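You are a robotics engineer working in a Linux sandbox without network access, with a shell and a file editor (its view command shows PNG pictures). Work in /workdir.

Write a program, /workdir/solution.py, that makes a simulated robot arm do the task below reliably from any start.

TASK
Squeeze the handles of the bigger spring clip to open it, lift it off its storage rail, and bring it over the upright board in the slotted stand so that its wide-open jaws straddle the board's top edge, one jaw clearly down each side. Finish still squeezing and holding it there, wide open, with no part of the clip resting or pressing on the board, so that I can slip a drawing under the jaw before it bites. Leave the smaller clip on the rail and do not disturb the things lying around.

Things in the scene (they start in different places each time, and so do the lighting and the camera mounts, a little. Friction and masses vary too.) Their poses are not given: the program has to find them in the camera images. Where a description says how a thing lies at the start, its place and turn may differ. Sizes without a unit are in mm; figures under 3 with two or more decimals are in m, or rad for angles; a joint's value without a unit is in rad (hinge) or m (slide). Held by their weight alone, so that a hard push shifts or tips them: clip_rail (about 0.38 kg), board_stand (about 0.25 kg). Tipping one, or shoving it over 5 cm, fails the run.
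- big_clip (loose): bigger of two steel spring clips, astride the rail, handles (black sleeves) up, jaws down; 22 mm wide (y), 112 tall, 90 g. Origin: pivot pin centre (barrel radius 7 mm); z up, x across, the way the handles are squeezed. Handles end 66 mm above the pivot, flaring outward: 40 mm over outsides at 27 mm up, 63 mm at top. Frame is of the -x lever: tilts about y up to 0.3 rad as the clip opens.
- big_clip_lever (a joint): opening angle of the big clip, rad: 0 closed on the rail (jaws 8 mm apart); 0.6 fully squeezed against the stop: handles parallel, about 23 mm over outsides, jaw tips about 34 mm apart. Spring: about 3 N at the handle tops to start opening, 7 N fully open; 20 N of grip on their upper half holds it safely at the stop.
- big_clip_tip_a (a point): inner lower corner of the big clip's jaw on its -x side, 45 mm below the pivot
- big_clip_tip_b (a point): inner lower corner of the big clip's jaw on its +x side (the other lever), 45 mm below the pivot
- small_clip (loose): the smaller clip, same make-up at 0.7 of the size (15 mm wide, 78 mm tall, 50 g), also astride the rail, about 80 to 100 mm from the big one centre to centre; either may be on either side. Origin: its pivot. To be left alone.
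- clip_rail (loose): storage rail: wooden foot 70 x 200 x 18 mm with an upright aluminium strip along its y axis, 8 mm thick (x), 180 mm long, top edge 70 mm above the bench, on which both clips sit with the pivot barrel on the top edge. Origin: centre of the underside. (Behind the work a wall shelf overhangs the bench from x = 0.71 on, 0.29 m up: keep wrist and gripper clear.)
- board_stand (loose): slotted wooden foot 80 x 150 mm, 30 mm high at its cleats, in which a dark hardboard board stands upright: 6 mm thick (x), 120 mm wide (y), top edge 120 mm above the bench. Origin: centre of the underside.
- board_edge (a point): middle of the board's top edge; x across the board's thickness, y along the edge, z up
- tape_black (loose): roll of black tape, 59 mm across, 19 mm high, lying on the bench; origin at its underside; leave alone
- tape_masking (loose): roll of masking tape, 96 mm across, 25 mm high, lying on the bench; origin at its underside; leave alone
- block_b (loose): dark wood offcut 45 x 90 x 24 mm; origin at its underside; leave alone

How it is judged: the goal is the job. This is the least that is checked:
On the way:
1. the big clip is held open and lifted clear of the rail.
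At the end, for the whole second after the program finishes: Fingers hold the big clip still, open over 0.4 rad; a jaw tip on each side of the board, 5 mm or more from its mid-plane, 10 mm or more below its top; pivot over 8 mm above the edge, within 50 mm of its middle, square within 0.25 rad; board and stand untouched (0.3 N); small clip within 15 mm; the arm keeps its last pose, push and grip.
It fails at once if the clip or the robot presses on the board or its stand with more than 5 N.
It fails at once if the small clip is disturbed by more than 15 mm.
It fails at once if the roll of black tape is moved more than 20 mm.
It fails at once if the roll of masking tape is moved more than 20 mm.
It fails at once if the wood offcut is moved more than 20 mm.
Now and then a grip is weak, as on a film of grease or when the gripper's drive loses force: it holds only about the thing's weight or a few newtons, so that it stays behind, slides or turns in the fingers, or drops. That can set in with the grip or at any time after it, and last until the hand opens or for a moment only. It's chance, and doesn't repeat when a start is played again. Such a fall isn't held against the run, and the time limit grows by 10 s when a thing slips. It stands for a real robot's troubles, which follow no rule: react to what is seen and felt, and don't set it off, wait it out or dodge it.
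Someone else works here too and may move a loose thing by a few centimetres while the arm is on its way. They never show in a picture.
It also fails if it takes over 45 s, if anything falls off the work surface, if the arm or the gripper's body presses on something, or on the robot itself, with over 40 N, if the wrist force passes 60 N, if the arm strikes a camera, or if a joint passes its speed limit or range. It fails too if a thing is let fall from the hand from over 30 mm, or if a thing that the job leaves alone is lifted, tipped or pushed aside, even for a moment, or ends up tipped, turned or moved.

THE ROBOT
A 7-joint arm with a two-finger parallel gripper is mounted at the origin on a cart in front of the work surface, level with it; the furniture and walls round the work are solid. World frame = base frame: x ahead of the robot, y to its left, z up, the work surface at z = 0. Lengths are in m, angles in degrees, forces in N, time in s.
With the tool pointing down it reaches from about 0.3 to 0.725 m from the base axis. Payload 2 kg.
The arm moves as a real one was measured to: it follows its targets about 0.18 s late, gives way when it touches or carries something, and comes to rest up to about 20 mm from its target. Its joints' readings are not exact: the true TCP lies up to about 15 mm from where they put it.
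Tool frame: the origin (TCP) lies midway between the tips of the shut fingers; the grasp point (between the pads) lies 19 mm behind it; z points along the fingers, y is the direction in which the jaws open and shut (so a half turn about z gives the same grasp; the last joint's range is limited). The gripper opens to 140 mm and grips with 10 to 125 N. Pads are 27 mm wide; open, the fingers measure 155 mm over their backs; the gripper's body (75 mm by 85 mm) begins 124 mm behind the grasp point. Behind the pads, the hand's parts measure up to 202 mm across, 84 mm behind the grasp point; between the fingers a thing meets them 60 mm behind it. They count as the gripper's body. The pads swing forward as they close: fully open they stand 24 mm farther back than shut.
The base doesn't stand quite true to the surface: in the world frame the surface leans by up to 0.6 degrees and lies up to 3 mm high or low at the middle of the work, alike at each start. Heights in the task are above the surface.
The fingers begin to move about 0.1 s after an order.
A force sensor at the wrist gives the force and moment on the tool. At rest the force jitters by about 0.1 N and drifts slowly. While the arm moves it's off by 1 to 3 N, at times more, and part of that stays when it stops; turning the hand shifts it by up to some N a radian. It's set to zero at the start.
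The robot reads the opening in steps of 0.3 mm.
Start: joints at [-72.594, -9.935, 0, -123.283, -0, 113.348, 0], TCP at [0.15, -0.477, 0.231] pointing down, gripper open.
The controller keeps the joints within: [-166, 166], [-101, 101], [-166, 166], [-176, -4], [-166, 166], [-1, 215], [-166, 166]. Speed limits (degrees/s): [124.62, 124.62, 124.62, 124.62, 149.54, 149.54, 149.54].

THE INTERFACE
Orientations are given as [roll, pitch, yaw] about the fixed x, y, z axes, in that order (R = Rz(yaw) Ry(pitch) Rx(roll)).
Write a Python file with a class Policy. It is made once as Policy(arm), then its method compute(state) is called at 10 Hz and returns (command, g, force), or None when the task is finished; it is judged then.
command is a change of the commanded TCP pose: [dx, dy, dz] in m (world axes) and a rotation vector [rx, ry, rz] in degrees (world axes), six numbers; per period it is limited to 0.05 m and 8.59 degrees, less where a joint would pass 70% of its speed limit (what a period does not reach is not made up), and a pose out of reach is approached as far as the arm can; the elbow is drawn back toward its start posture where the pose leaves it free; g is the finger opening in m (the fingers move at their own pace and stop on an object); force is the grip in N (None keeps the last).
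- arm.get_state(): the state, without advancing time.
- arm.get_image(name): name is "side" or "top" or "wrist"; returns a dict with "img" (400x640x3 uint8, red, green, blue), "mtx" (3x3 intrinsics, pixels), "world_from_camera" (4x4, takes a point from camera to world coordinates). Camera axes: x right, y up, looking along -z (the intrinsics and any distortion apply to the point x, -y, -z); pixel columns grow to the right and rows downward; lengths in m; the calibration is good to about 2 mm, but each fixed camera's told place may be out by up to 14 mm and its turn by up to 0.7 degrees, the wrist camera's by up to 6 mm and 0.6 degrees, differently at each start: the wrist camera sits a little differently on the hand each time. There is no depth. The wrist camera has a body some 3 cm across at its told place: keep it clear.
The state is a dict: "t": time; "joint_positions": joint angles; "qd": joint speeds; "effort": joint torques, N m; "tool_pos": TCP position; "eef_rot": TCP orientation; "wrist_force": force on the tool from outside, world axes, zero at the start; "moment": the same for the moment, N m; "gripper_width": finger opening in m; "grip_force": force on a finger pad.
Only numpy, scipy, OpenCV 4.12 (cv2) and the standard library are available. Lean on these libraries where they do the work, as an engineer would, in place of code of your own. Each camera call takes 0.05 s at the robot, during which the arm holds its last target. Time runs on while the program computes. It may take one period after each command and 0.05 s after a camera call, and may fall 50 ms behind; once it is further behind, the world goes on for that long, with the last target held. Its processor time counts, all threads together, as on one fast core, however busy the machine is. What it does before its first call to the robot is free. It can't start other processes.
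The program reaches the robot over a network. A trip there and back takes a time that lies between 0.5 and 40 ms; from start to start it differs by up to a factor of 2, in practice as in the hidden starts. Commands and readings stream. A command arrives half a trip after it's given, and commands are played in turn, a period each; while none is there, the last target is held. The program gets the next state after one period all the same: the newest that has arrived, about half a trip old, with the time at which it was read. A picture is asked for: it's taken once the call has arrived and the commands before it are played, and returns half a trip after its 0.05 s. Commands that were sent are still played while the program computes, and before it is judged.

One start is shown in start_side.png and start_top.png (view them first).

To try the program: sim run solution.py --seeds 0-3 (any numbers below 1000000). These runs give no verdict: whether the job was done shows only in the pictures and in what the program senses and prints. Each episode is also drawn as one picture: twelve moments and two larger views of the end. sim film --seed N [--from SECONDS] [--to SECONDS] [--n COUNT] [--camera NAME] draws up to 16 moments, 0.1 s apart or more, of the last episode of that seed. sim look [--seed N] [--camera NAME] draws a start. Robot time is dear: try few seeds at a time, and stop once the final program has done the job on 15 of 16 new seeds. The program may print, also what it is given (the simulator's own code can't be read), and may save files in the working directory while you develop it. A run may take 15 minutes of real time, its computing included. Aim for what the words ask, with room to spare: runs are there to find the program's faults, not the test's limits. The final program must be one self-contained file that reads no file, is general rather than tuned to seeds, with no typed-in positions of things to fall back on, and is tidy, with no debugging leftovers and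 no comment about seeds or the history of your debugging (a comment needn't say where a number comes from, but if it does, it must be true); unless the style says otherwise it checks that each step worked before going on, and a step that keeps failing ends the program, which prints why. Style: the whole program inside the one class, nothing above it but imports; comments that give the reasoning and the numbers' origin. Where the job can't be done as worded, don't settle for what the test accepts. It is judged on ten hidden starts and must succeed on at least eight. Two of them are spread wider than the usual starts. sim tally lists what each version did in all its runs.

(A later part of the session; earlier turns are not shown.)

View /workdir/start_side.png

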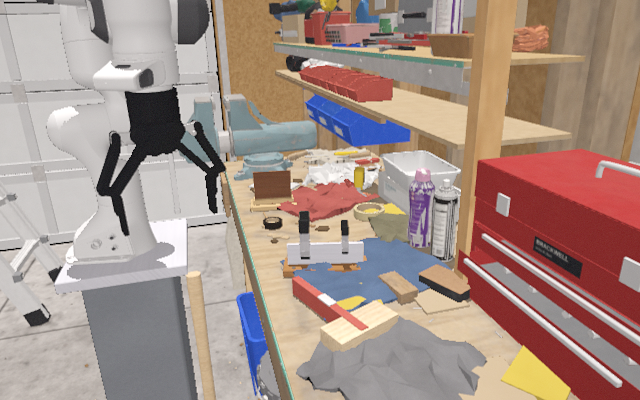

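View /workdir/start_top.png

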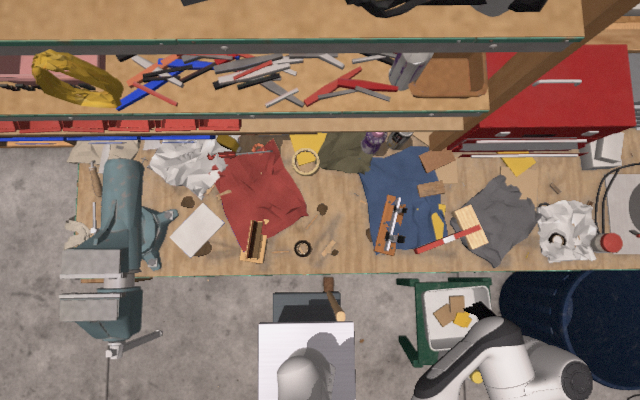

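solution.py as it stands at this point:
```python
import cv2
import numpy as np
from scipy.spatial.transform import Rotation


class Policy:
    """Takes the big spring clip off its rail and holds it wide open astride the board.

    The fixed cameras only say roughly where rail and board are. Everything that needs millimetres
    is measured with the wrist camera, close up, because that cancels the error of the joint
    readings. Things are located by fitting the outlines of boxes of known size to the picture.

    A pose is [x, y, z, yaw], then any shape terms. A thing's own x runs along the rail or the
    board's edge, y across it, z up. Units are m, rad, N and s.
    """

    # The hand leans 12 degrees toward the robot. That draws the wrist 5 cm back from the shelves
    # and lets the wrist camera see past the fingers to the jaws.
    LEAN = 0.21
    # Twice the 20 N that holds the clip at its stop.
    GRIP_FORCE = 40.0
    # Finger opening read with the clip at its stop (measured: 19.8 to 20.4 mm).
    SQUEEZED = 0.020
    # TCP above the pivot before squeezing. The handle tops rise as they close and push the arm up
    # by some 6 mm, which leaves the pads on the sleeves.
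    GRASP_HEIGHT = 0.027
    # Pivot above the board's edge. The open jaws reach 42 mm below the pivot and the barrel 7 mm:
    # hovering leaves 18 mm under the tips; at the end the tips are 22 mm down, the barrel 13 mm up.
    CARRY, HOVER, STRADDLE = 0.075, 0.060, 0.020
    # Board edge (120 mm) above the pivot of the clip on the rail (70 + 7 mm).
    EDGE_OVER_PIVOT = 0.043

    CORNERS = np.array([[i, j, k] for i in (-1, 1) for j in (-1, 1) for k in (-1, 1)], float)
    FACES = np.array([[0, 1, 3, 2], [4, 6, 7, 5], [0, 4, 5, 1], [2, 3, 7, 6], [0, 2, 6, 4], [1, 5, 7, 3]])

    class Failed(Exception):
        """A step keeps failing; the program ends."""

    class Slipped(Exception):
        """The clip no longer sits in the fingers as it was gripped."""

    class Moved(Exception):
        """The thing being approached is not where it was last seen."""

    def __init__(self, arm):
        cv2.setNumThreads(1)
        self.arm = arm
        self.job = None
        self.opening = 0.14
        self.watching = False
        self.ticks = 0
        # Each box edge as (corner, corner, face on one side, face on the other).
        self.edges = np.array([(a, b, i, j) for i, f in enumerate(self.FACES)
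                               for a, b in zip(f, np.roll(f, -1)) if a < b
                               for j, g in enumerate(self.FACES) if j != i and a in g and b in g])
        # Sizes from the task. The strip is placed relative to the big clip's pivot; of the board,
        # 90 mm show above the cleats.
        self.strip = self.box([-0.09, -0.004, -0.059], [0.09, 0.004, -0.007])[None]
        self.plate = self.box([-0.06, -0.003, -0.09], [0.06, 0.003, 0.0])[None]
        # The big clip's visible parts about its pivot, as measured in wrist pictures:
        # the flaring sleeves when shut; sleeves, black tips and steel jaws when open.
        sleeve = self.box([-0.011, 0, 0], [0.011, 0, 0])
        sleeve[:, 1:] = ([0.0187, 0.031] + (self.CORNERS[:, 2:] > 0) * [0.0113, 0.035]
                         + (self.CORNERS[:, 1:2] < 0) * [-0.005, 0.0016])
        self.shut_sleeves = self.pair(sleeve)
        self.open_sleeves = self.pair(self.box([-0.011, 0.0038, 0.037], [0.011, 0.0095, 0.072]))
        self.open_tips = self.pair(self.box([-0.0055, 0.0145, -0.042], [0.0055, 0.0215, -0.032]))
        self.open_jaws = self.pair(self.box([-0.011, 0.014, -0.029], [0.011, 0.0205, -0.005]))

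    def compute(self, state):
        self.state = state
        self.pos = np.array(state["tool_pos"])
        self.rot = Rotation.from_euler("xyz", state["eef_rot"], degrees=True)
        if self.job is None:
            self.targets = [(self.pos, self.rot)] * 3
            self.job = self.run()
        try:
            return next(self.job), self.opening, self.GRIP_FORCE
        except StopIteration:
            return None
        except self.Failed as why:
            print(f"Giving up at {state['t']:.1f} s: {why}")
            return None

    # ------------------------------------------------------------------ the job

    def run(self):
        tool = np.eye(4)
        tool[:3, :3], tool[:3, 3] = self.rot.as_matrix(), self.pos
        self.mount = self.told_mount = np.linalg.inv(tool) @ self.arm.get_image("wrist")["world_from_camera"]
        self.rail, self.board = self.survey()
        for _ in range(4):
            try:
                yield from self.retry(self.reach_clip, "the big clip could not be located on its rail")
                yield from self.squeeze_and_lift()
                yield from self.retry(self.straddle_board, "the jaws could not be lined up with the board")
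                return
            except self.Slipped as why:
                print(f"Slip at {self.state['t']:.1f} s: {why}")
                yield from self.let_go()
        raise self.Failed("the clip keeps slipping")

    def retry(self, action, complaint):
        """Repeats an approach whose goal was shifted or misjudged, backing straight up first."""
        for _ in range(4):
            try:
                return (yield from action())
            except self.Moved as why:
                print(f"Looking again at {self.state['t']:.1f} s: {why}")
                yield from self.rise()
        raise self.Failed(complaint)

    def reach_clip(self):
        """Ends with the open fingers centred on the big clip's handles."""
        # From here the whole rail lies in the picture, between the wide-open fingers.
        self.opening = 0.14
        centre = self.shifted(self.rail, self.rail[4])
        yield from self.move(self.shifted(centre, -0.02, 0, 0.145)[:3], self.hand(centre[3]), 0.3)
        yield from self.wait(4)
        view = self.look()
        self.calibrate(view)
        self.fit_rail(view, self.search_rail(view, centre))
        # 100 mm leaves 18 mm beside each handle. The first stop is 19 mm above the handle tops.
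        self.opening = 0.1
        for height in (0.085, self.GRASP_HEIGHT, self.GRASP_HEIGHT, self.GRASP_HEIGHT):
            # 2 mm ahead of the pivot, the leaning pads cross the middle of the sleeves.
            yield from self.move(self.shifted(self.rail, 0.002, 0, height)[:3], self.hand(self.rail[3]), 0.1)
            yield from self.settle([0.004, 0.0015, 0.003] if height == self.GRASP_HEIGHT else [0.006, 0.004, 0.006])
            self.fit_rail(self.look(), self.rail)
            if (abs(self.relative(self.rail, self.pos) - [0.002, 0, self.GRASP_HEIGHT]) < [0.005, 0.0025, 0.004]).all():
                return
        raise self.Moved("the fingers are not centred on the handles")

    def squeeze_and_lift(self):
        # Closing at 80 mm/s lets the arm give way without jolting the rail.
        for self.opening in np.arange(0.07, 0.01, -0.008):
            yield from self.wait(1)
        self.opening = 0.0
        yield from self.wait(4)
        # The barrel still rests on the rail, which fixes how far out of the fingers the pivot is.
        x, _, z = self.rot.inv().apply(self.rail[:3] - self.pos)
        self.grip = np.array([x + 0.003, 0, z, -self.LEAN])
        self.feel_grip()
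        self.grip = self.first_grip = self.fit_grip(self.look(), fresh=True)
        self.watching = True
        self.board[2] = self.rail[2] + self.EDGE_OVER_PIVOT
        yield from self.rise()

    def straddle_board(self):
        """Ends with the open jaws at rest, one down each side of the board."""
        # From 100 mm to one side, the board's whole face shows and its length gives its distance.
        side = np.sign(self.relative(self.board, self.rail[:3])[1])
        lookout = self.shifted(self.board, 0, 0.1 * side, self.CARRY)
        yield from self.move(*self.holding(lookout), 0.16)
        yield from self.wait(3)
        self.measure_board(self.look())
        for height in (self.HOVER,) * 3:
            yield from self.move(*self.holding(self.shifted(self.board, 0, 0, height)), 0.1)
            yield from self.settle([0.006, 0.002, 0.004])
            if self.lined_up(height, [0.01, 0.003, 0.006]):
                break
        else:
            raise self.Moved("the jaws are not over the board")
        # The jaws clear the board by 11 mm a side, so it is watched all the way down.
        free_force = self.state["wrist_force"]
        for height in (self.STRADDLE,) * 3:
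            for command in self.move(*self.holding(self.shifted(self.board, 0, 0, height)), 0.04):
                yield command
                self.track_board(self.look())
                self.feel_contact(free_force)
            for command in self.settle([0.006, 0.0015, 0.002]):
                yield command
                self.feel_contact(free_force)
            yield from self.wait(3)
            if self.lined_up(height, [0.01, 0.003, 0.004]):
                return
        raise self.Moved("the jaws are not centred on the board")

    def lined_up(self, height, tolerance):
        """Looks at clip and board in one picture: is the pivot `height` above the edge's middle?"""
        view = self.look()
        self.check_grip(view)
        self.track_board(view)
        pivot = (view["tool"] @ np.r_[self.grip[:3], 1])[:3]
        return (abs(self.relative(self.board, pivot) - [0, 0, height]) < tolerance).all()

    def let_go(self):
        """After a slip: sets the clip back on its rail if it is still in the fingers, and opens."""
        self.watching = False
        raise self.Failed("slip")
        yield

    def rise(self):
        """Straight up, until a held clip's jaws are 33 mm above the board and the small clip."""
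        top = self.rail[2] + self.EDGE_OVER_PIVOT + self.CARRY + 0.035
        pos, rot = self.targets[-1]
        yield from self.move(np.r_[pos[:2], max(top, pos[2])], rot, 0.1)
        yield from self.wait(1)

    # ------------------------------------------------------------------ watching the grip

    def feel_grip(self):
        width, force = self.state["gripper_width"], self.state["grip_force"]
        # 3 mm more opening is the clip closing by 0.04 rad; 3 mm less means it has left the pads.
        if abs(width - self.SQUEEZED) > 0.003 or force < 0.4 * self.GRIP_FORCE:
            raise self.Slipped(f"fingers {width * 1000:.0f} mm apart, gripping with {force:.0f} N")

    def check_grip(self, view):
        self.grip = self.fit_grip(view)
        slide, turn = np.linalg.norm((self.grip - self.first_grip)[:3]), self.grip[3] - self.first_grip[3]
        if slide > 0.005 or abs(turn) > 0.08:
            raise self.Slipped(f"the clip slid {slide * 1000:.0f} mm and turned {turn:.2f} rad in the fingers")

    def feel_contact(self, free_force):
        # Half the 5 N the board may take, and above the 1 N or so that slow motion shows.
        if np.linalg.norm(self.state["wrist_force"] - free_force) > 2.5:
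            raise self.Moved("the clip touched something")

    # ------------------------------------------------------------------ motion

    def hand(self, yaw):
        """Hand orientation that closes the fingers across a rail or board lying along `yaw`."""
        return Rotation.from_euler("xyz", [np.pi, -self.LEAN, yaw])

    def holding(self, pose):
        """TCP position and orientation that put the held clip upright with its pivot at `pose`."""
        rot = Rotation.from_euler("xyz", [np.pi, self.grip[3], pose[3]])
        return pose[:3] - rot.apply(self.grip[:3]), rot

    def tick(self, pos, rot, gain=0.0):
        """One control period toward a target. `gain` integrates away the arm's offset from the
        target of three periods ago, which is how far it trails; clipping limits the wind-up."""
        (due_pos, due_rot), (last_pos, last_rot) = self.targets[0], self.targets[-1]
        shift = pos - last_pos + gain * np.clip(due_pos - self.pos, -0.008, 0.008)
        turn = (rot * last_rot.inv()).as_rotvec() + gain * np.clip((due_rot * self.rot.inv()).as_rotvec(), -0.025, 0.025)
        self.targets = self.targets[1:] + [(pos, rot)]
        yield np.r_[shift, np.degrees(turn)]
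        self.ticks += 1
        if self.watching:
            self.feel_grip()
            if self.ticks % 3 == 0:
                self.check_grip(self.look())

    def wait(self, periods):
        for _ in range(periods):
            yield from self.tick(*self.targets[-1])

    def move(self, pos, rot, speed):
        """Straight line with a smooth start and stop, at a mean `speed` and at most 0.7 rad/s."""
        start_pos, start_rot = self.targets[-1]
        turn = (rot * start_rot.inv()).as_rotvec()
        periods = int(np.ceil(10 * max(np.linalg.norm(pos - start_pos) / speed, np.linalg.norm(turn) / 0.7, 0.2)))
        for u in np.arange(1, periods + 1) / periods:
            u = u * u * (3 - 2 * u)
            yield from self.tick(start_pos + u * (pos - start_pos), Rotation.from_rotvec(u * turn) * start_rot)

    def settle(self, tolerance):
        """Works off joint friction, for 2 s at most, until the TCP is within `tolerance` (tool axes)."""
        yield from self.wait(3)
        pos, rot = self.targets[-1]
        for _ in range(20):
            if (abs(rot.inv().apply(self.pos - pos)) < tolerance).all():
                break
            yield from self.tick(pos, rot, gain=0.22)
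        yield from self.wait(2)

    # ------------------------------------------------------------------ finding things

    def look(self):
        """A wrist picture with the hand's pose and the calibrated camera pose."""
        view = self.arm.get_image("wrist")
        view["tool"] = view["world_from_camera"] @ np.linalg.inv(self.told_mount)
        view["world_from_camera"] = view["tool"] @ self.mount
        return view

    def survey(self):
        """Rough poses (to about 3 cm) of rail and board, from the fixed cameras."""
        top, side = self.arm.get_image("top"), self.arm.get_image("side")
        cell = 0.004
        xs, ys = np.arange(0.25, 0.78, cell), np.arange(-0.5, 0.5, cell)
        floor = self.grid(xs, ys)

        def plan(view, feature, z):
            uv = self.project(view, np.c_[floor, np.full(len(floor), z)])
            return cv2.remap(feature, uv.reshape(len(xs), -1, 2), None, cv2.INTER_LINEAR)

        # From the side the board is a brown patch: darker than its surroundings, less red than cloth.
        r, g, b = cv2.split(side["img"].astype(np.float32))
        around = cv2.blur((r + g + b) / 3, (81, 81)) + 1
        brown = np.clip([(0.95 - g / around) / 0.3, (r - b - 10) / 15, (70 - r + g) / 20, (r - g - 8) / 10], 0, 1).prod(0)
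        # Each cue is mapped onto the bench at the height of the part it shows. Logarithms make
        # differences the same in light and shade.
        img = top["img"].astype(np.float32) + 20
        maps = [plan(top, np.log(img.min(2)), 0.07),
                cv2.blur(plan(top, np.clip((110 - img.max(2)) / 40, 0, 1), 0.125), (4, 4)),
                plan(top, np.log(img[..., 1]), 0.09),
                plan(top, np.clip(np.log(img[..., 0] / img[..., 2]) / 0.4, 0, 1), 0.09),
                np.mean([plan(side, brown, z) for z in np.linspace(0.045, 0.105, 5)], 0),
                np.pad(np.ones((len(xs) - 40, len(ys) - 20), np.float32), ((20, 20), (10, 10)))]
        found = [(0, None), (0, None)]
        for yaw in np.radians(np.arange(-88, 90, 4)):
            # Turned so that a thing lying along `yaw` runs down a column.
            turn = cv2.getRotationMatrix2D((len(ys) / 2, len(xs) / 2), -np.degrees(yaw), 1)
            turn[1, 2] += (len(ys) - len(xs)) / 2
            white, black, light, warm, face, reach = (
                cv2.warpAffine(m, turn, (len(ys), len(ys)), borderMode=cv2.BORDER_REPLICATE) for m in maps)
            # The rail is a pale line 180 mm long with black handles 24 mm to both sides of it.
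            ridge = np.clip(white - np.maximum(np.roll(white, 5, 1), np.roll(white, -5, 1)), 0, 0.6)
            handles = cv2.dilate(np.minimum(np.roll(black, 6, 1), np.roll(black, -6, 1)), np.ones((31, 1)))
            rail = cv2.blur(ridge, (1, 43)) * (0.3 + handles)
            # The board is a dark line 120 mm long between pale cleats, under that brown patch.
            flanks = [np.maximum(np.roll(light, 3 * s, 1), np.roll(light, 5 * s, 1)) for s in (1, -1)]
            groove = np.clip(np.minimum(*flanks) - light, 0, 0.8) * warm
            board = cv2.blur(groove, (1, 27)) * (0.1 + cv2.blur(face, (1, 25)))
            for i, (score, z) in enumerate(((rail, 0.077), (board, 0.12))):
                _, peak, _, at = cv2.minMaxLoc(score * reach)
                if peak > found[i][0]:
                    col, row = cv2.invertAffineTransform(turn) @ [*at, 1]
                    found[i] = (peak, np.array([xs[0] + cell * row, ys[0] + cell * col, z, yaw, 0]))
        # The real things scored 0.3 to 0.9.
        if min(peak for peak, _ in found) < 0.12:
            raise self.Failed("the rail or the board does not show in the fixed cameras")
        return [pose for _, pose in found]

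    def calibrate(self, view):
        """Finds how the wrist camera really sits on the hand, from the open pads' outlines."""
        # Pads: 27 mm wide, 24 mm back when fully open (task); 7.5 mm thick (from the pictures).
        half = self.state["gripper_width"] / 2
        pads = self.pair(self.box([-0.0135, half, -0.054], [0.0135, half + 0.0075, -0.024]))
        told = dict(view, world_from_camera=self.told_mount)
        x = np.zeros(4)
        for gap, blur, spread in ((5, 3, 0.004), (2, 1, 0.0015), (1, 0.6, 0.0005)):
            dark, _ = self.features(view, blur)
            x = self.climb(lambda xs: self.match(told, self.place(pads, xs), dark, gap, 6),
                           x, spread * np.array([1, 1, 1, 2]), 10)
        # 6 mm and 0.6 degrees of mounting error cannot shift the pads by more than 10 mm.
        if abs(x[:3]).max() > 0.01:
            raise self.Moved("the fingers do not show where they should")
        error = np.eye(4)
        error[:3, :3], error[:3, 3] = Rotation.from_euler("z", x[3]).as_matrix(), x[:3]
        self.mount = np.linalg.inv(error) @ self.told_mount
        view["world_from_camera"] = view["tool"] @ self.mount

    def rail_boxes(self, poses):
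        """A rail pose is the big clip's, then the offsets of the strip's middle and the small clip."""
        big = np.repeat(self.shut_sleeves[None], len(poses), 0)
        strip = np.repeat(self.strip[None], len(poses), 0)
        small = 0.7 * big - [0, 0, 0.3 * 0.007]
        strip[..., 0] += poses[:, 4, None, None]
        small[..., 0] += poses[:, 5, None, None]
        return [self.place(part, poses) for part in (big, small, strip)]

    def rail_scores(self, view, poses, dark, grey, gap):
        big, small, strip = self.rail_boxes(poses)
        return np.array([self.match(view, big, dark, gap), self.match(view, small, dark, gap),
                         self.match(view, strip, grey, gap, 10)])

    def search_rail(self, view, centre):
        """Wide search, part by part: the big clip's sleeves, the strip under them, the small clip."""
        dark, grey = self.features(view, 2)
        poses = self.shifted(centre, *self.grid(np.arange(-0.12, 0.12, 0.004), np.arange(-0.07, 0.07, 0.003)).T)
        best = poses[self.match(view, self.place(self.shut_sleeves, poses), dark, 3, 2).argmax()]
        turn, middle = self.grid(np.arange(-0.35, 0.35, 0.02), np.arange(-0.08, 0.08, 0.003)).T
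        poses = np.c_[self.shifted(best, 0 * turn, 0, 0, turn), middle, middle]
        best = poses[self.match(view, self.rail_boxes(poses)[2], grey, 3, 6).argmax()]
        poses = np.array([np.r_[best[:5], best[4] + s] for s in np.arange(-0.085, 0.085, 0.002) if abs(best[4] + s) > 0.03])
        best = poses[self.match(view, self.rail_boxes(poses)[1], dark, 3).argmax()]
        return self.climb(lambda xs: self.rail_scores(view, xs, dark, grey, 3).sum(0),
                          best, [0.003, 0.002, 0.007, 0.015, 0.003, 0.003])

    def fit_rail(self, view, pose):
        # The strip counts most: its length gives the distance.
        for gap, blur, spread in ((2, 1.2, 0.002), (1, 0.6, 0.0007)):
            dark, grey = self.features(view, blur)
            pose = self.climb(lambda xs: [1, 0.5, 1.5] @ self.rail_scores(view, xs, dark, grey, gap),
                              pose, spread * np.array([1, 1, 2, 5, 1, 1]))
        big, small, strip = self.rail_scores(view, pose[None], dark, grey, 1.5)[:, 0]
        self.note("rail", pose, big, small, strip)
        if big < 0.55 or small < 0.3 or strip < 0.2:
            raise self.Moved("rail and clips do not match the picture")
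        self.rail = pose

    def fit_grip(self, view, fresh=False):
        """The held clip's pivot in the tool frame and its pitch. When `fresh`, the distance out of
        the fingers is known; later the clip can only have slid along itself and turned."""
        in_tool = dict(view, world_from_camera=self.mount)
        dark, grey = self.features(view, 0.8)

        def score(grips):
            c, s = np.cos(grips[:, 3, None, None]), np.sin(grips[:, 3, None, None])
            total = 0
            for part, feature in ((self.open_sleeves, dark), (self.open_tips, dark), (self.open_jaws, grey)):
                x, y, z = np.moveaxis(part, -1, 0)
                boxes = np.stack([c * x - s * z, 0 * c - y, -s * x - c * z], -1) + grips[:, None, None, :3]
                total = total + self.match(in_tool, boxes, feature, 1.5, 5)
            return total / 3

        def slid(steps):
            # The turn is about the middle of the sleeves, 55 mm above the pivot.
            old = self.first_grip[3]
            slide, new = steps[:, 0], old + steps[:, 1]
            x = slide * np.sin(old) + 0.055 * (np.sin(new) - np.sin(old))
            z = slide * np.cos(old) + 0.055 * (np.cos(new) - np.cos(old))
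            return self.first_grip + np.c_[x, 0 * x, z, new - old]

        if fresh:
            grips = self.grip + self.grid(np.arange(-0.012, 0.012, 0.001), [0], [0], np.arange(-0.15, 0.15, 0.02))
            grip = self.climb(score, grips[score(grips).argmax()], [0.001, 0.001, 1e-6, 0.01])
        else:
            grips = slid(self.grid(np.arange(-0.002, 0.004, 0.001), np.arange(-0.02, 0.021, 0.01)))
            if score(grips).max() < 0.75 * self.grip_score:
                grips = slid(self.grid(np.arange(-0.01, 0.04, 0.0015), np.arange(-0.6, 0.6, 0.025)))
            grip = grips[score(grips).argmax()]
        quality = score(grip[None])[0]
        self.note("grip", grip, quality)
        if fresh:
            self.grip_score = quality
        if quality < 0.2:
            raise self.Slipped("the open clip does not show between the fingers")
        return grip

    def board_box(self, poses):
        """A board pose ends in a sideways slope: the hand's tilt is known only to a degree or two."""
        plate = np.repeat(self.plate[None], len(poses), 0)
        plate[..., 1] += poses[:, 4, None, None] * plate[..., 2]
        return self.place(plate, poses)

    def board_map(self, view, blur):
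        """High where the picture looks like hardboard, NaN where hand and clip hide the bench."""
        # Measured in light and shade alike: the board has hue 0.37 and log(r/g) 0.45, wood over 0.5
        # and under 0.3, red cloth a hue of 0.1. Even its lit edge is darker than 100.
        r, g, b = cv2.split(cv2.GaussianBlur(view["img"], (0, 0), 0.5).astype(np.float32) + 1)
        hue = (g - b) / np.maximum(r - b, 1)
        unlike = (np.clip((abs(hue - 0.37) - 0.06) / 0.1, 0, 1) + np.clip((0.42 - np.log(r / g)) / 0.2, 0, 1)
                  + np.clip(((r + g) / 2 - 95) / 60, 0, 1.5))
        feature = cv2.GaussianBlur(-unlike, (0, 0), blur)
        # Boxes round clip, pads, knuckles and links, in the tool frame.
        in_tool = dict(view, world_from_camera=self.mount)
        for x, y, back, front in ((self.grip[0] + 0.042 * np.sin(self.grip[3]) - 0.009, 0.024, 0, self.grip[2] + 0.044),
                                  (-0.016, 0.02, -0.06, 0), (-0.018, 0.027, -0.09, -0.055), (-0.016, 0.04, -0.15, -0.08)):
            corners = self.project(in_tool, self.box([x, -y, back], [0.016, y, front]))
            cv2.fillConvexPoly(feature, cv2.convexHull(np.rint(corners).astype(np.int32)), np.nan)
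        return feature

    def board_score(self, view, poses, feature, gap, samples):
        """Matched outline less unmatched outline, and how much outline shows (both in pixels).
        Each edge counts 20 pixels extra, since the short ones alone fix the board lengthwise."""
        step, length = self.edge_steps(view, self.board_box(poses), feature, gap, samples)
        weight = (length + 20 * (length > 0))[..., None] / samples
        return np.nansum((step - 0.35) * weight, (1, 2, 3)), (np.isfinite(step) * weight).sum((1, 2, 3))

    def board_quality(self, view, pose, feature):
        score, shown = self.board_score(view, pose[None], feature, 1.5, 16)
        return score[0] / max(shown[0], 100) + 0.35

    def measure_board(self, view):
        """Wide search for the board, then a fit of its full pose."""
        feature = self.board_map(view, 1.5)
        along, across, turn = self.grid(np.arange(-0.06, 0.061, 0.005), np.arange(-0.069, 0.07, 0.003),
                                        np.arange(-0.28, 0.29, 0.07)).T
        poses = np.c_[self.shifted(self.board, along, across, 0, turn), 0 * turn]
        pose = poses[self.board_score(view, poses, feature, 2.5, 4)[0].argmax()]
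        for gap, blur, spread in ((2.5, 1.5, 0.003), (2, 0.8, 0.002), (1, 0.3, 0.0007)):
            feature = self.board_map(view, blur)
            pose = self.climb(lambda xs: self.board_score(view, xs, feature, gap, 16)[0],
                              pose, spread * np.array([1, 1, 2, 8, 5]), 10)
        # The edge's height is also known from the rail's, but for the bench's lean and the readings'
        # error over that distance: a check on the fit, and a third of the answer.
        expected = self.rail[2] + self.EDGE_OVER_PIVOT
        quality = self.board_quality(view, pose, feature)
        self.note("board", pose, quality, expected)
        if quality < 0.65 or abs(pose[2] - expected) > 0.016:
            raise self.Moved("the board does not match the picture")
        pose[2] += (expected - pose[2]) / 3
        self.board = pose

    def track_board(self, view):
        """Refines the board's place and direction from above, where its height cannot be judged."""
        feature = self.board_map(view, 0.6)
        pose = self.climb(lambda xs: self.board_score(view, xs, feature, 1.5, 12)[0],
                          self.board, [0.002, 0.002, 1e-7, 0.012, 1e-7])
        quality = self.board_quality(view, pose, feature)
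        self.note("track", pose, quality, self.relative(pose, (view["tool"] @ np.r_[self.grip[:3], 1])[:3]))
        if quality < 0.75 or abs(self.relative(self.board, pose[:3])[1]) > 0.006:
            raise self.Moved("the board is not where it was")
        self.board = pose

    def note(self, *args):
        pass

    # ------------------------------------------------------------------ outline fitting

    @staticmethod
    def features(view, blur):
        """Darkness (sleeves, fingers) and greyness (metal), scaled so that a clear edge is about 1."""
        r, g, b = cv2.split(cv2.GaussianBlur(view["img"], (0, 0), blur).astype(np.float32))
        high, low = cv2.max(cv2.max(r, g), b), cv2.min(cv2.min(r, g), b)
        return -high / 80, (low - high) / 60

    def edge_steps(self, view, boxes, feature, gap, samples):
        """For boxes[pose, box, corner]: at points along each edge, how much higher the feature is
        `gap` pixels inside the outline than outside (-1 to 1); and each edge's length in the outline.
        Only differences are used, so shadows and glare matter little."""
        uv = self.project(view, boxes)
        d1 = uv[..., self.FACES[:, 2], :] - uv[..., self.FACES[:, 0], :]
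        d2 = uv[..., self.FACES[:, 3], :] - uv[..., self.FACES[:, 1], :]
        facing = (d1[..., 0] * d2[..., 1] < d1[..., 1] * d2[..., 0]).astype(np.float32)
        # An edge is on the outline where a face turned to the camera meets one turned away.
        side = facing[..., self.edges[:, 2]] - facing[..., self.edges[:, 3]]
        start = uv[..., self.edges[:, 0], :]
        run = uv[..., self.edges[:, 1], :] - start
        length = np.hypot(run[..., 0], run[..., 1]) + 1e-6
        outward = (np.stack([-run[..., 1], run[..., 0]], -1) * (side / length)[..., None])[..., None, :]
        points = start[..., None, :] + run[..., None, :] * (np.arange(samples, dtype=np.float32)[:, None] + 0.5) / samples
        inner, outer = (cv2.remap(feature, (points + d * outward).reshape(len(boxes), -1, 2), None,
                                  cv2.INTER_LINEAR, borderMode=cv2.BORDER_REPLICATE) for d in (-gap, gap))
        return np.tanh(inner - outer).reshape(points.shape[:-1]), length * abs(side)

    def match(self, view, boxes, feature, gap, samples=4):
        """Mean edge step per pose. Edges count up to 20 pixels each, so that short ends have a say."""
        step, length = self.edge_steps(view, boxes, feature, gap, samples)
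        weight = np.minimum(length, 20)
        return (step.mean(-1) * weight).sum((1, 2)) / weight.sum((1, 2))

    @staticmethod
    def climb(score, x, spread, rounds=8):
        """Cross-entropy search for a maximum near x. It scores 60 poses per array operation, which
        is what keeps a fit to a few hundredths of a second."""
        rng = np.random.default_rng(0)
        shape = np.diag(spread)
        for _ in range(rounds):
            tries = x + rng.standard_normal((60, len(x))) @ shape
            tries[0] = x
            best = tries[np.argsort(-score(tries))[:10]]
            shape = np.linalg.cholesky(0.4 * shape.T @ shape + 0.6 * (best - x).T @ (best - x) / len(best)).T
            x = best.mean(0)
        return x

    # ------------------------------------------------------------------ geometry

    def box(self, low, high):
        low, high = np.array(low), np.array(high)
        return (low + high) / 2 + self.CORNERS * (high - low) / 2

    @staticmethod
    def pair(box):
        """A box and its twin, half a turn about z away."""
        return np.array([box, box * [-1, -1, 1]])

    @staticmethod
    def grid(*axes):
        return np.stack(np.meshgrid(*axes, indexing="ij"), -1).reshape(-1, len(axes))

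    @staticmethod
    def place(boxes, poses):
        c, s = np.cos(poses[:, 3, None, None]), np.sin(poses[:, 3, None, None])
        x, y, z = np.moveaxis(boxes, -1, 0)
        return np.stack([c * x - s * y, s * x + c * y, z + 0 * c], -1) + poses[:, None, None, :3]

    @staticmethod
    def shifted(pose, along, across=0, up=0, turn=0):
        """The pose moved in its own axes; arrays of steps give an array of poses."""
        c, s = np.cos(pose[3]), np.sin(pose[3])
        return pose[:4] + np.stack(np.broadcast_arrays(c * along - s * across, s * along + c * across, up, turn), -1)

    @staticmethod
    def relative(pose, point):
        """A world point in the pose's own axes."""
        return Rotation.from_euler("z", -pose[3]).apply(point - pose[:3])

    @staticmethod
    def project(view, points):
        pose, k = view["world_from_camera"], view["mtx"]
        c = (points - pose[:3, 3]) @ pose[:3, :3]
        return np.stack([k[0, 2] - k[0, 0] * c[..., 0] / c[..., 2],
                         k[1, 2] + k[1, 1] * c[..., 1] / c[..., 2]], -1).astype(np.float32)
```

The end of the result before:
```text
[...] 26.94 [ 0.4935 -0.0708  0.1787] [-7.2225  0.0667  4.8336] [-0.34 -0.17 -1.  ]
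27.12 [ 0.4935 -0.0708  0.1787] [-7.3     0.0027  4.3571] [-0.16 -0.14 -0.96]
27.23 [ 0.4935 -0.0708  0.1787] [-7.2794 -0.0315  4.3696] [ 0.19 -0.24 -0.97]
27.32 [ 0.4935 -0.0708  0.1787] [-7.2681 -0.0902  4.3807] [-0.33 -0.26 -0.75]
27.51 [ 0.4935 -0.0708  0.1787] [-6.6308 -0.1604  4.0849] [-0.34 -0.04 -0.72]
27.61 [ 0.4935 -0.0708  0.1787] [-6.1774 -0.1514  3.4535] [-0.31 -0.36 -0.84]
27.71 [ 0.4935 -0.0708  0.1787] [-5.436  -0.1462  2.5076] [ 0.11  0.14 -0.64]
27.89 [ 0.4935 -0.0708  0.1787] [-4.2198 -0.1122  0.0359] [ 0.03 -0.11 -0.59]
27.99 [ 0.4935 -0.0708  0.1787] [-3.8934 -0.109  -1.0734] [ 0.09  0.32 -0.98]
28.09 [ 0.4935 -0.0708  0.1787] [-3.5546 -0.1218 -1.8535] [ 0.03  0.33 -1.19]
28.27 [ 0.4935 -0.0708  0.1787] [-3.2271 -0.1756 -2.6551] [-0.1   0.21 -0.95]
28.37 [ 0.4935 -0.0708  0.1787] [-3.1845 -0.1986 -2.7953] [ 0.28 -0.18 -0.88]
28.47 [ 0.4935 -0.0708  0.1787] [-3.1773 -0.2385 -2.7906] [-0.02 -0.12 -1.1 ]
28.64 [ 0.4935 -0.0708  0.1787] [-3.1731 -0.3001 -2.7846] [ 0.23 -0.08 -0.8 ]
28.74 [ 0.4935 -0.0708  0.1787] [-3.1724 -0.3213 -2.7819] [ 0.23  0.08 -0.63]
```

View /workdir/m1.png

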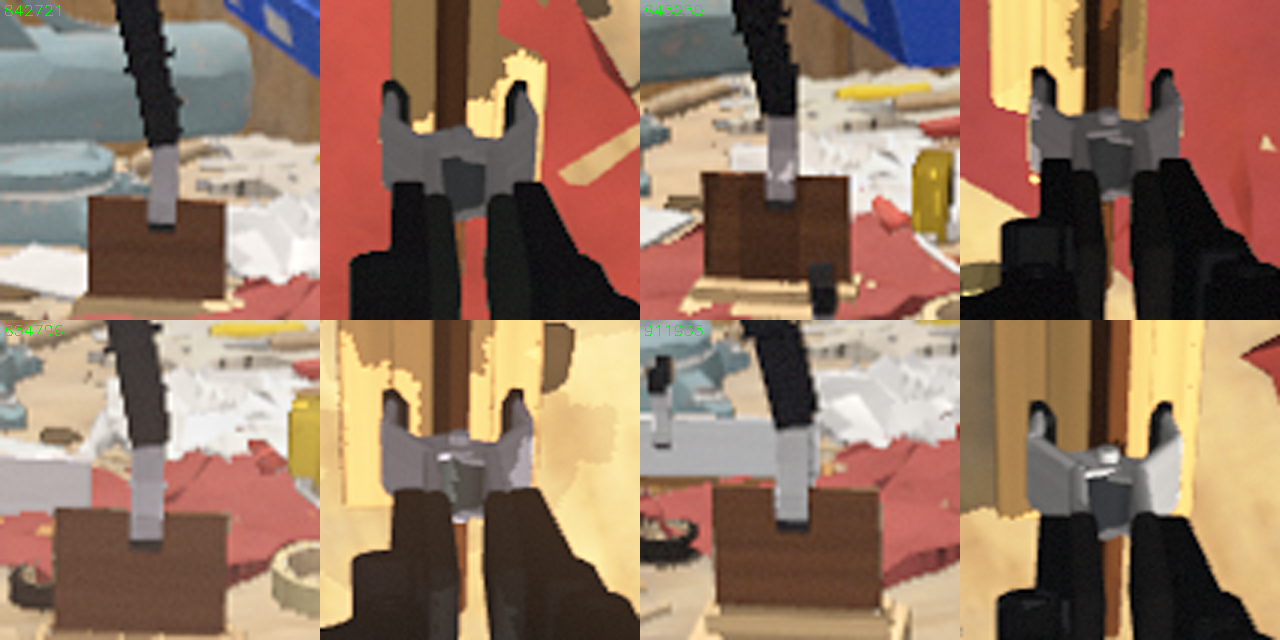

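```bash
cd /workdir; python3 - <<'E'
s=open('solution.py').read()
a=s.index('    def let_go(self):');b=s.index('    def rise(self):')
s=s[:a]+'''    def let_go(self):
        """After a slip: sets the clip back on its rail if it is still in the fingers, and opens."""
        self.watching = False
        yield from self.wait(2)
        if self.clip_in_hand():
            # With the jaws still round the rail, the way back is straight down.
            if (abs(self.relative(self.rail, self.pivot())) > [0.015, 0.006, 0.04]).any():
                yield from self.rise()
                yield from self.move(*self.holding(self.shifted(self.rail, 0, 0, self.EDGE_OVER_PIVOT + self.CARRY)), 0.16)
                for _ in range(2):
                    yield from self.move(*self.holding(self.shifted(self.rail, 0, 0, self.HOVER)), 0.1)
                    yield from self.settle([0.008, 0.002, 0.008])
                    self.track_strip(self.look())
                    if not self.clip_in_hand() or abs(self.relative(self.rail, self.pivot())[1]) < 0.003:
                        break
            free_force = self.state["wrist_force"]
            for command in self.move(*self.holding(self.shifted(self.rail, 0, 0, -0.003)), 0.05):
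                yield command
                if np.linalg.norm(self.state["wrist_force"] - free_force) > 4:
                    break
            yield from self.wait(4)
        for self.opening in np.arange(self.state["gripper_width"], 0.1, 0.012):
            yield from self.wait(1)
        yield from self.rise()

    def clip_in_hand(self):
        try:
            self.grip = self.fit_grip(self.look())
        except self.Slipped:
            pass
        return self.state["gripper_width"] > self.SQUEEZED / 2

    def pivot(self):
        return self.pos + self.rot.apply(self.grip[:3])

    def track_strip(self, view):
        """Finds the rail again, from the strip and the small clip, past the clip in the hand."""
        dark, grey = (self.hide_hand(view, feature) for feature in self.features(view, 1))
        along, across, turn = self.grid(np.arange(-0.04, 0.041, 0.004), np.arange(-0.04, 0.041, 0.002), [-0.1, -0.05, 0, 0.05, 0.1]).T
        poses = np.c_[self.shifted(self.rail, along, across, 0, turn), np.tile(self.rail[4:], (len(turn), 1))]
        score = lambda xs: self.rail_scores(view, xs, dark, grey, 2)[1:].sum(0)
        self.rail = self.climb(score, poses[score(poses).argmax()], [0.002, 0.001, 1e-7, 0.02, 1e-7, 1e-7])
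        self.note("strip", self.rail, score(self.rail[None])[0])

'''+s[b:]
s=s.replace('''        feature = cv2.GaussianBlur(-unlike, (0, 0), blur)
        # Boxes round clip, pads, knuckles and links, in the tool frame.
''','''        return self.hide_hand(view, cv2.GaussianBlur(-unlike, (0, 0), blur))

    def hide_hand(self, view, feature):
        """Blanks (NaN) what the held clip, pads, knuckles and links cover: one box round each."""
''').replace('"""High where the picture looks like hardboard, NaN where hand and clip hide the bench."""','"""High where the picture looks like hardboard."""')
s=s.replace("return (step.mean(-1) * weight)","return (np.nan_to_num(step).mean(-1) * weight)")
s=s.replace('''            yield from self.settle([0.006, 0.002, 0.004])
            if self.lined_up(height, [0.01, 0.003, 0.006]):''','''            yield from self.settle([0.008, 0.002, 0.006])
            if self.lined_up(height, [0.012, 0.0035, 0.008]):''')
s=s.replace("if self.ticks % 3 == 0:","if self.ticks % 4 == 0:")
open('solution.py','w').write(s)
E
mv d/r_* old/; cat solution.py wrap.py > dev.py; sim run dev.py --seeds 6-13 | grep -v drawn
```

```text
seed 6: ran (18.89 s, 0.37 s of it while the program computed)
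  peaks (forces smoothed over 0.04 s; joint_speed as a share of its limit): {'wrist_N': 5.7, 'joint_speed': 0.34}
  printed:
    rail 3 minq 0.87 [ 0.6127  0.1681  0.0799 -0.1057 -0.0382 -0.0807] 0.88185954 0.85377926 0.7991147
    board 1 minq 0.98 [ 0.5685 -0.2189  0.124  -0.1673  0.0255] 0.9790243230560921 0.12286709281516837
    grip 21 minq 0.49 [-0.0143  0.0005  0.0305 -0.2156] 0.54787534
    track 13 minq 0.96 [ 0.5656 -0.219   0.1236 -0.1532  0.0255] 0.9893358723532517 [ 0.0007 -0.0008  0.0219]
    saved d/r_219113224.pkl
seed 7: ran (18.52 s, 0.33 s of it while the program computed)
  peaks (forces smoothed over 0.04 s; joint_speed as a share of its limit): {'wrist_N': 6.66, 'joint_speed': 0.23}
  printed:
    rail 3 minq 0.83 [ 0.4714 -0.2406  0.0834 -0.2447  0.05    0.0889] 0.84800506 0.8308649 0.45944613
    board 1 minq 0.97 [0.524  0.2262 0.1198 0.306  0.0285] 0.9691622860634428 0.12642859379410346
    grip 23 minq 0.43 [-0.0094 -0.0003  0.0321 -0.2096] 0.5364914
    track 13 minq 0.88 [0.5247 0.2284 0.122  0.2848 0.0285] 0.8824117651019645 [0.004  0.0003 0.0228]
    saved d/r_219118783.pkl
seed 8: ran (26.5 s, 0.38 s of it while the program computed)
  peaks (forces smoothed over 0.04 s; joint_speed as a share of its limit): {'wrist_N': 7.07, 'joint_speed': 0.42}; upsets: ['board_stand was moved 16 mm at 16.7 s']
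  printed:
    Looking again at 16.9 s: the board is not where it was
    rail 3 minq 0.89 [0.4248 0.2664 0.0794 0.2719 0.0467 0.085 ] 0.91386074 0.928462 0.6597856
    board 2 minq 0.97 [ 0.5492 -0.2649  0.1236 -0.1178  0.0147] 0.9814290778818975 0.12237751750656829
    grip 37 minq 0.42 [-0.0107 -0.0001  0.0347 -0.2202] 0.5407889
    track 23 minq 0.86 [ 0.5457 -0.2648  0.1232 -0.1088  0.0147] 0.9501262871436954 [ 0.0034 -0.0018  0.018 ]
    saved d/r_219182279.pkl
seed 9: ran (21.17 s, 0.23 s of it while the program computed)
  peaks (forces smoothed over 0.04 s; joint_speed as a share of its limit): {'wrist_N': 5.4, 'joint_speed': 0.24}; upsets: ['board_stand was moved 22 mm at 14.2 s']
  printed:
    rail 3 minq 0.68 [ 0.5848 -0.1328  0.0822  0.257  -0.0383 -0.0835] 0.683978 0.71524465 0.58977294
    board 1 minq 0.94 [0.4621 0.0462 0.1195 0.3841 0.0208] 0.9407869127288682 0.1252157852681392
    grip 28 minq 0.44 [-0.0124 -0.0003  0.0307 -0.2324] 0.5431523
    track 20 minq 0.90 [0.4429 0.0374 0.1214 0.3825 0.0208] 0.9312966241259066 [ 0.0025 -0.0006  0.0207]
    saved d/r_219159636.pkl
seed 10: ran (23.13 s, 0.33 s of it while the program computed)
  peaks (forces smoothed over 0.04 s; joint_speed as a share of its limit): {'wrist_N': 5.66, 'joint_speed': 0.38}
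  printed:
    rail 3 minq 0.88 [ 0.5354  0.2479  0.0791 -0.3132 -0.0384 -0.0883] 0.88755435 0.8157645 0.7638843
    board 1 minq 0.99 [ 0.467  -0.1954  0.1268  0.2881  0.0259] 0.9930342571211638 0.1221079345381559
    grip 27 minq 0.49 [-0.0142 -0.0001  0.0325 -0.2248] 0.55544335
    track 12 minq 0.98 [ 0.4646 -0.1976  0.1253  0.3022  0.0259] 0.9879224591342034 [-0.0003 -0.0016  0.0198]
    saved d/r_219185449.pkl
seed 11: ran (20.89 s, 0.38 s of it while the program computed)
  peaks (forces smoothed over 0.04 s; joint_speed as a share of its limit): {'wrist_N': 6.5, 'joint_speed': 0.38}
  printed:
    rail 3 minq 0.90 [ 0.5335  0.1613  0.079  -0.4115 -0.0452 -0.0909] 0.9079461 0.8761185 0.7660269
    board 1 minq 0.98 [ 0.5029 -0.1991  0.1228 -0.3341 -0.0006] 0.982735544808605 0.12201259079346755
    grip 22 minq 0.51 [-0.0112  0.0002  0.0345 -0.2103] 0.54937744
    track 13 minq 0.97 [ 0.4999 -0.2004  0.1225 -0.3263 -0.0006] 0.9787208110622344 [ 0.0008 -0.0005  0.0197]
    saved d/r_219211028.pkl
seed 12: ran (17.57 s, 0.36 s of it while the program computed)
  peaks (forces smoothed over 0.04 s; joint_speed as a share of its limit): {'wrist_N': 6.07, 'joint_speed': 0.26}
  printed:
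    rail 3 minq 0.86 [ 0.5599 -0.1109  0.0839 -0.285   0.045   0.0867] 0.85737604 0.83008075 0.5265135
    board 1 minq 0.92 [ 0.5794  0.2176  0.1214 -0.3332  0.0131] 0.919611988912096 0.12690157295145366
    grip 21 minq 0.51 [-0.0085 -0.0001  0.0305 -0.1984] 0.57688075
    track 13 minq 0.93 [ 0.5789  0.2193  0.1233 -0.3472  0.0131] 0.9500846743251841 [ 0.0004 -0.0011  0.0189]
    saved d/r_219220414.pkl
seed 13: ran (20.04 s, 0.42 s of it while the program computed)
  peaks (forces smoothed over 0.04 s; joint_speed as a share of its limit): {'wrist_N': 7.42, 'joint_speed': 0.3}; upsets: ['board_stand was moved 32 mm at 10.4 s']
  printed:
    rail 3 minq 0.79 [ 0.4948 -0.0049  0.0825 -0.2024  0.0464  0.0849] 0.87288445 0.83733946 0.6029513
    board 1 minq 0.97 [ 0.5789  0.3223  0.1213 -0.4299 -0.003 ] 0.9707935211167388 0.12545093006827712
    grip 26 minq 0.41 [-0.0097 -0.0001  0.0331 -0.2134] 0.41791293
    track 16 minq 0.95 [ 0.5784  0.3223  0.1227 -0.4385 -0.003 ] 0.9554996932227506 [-0.0005  0.0013  0.0213]
    saved d/r_219255560.pkl
8 run
```

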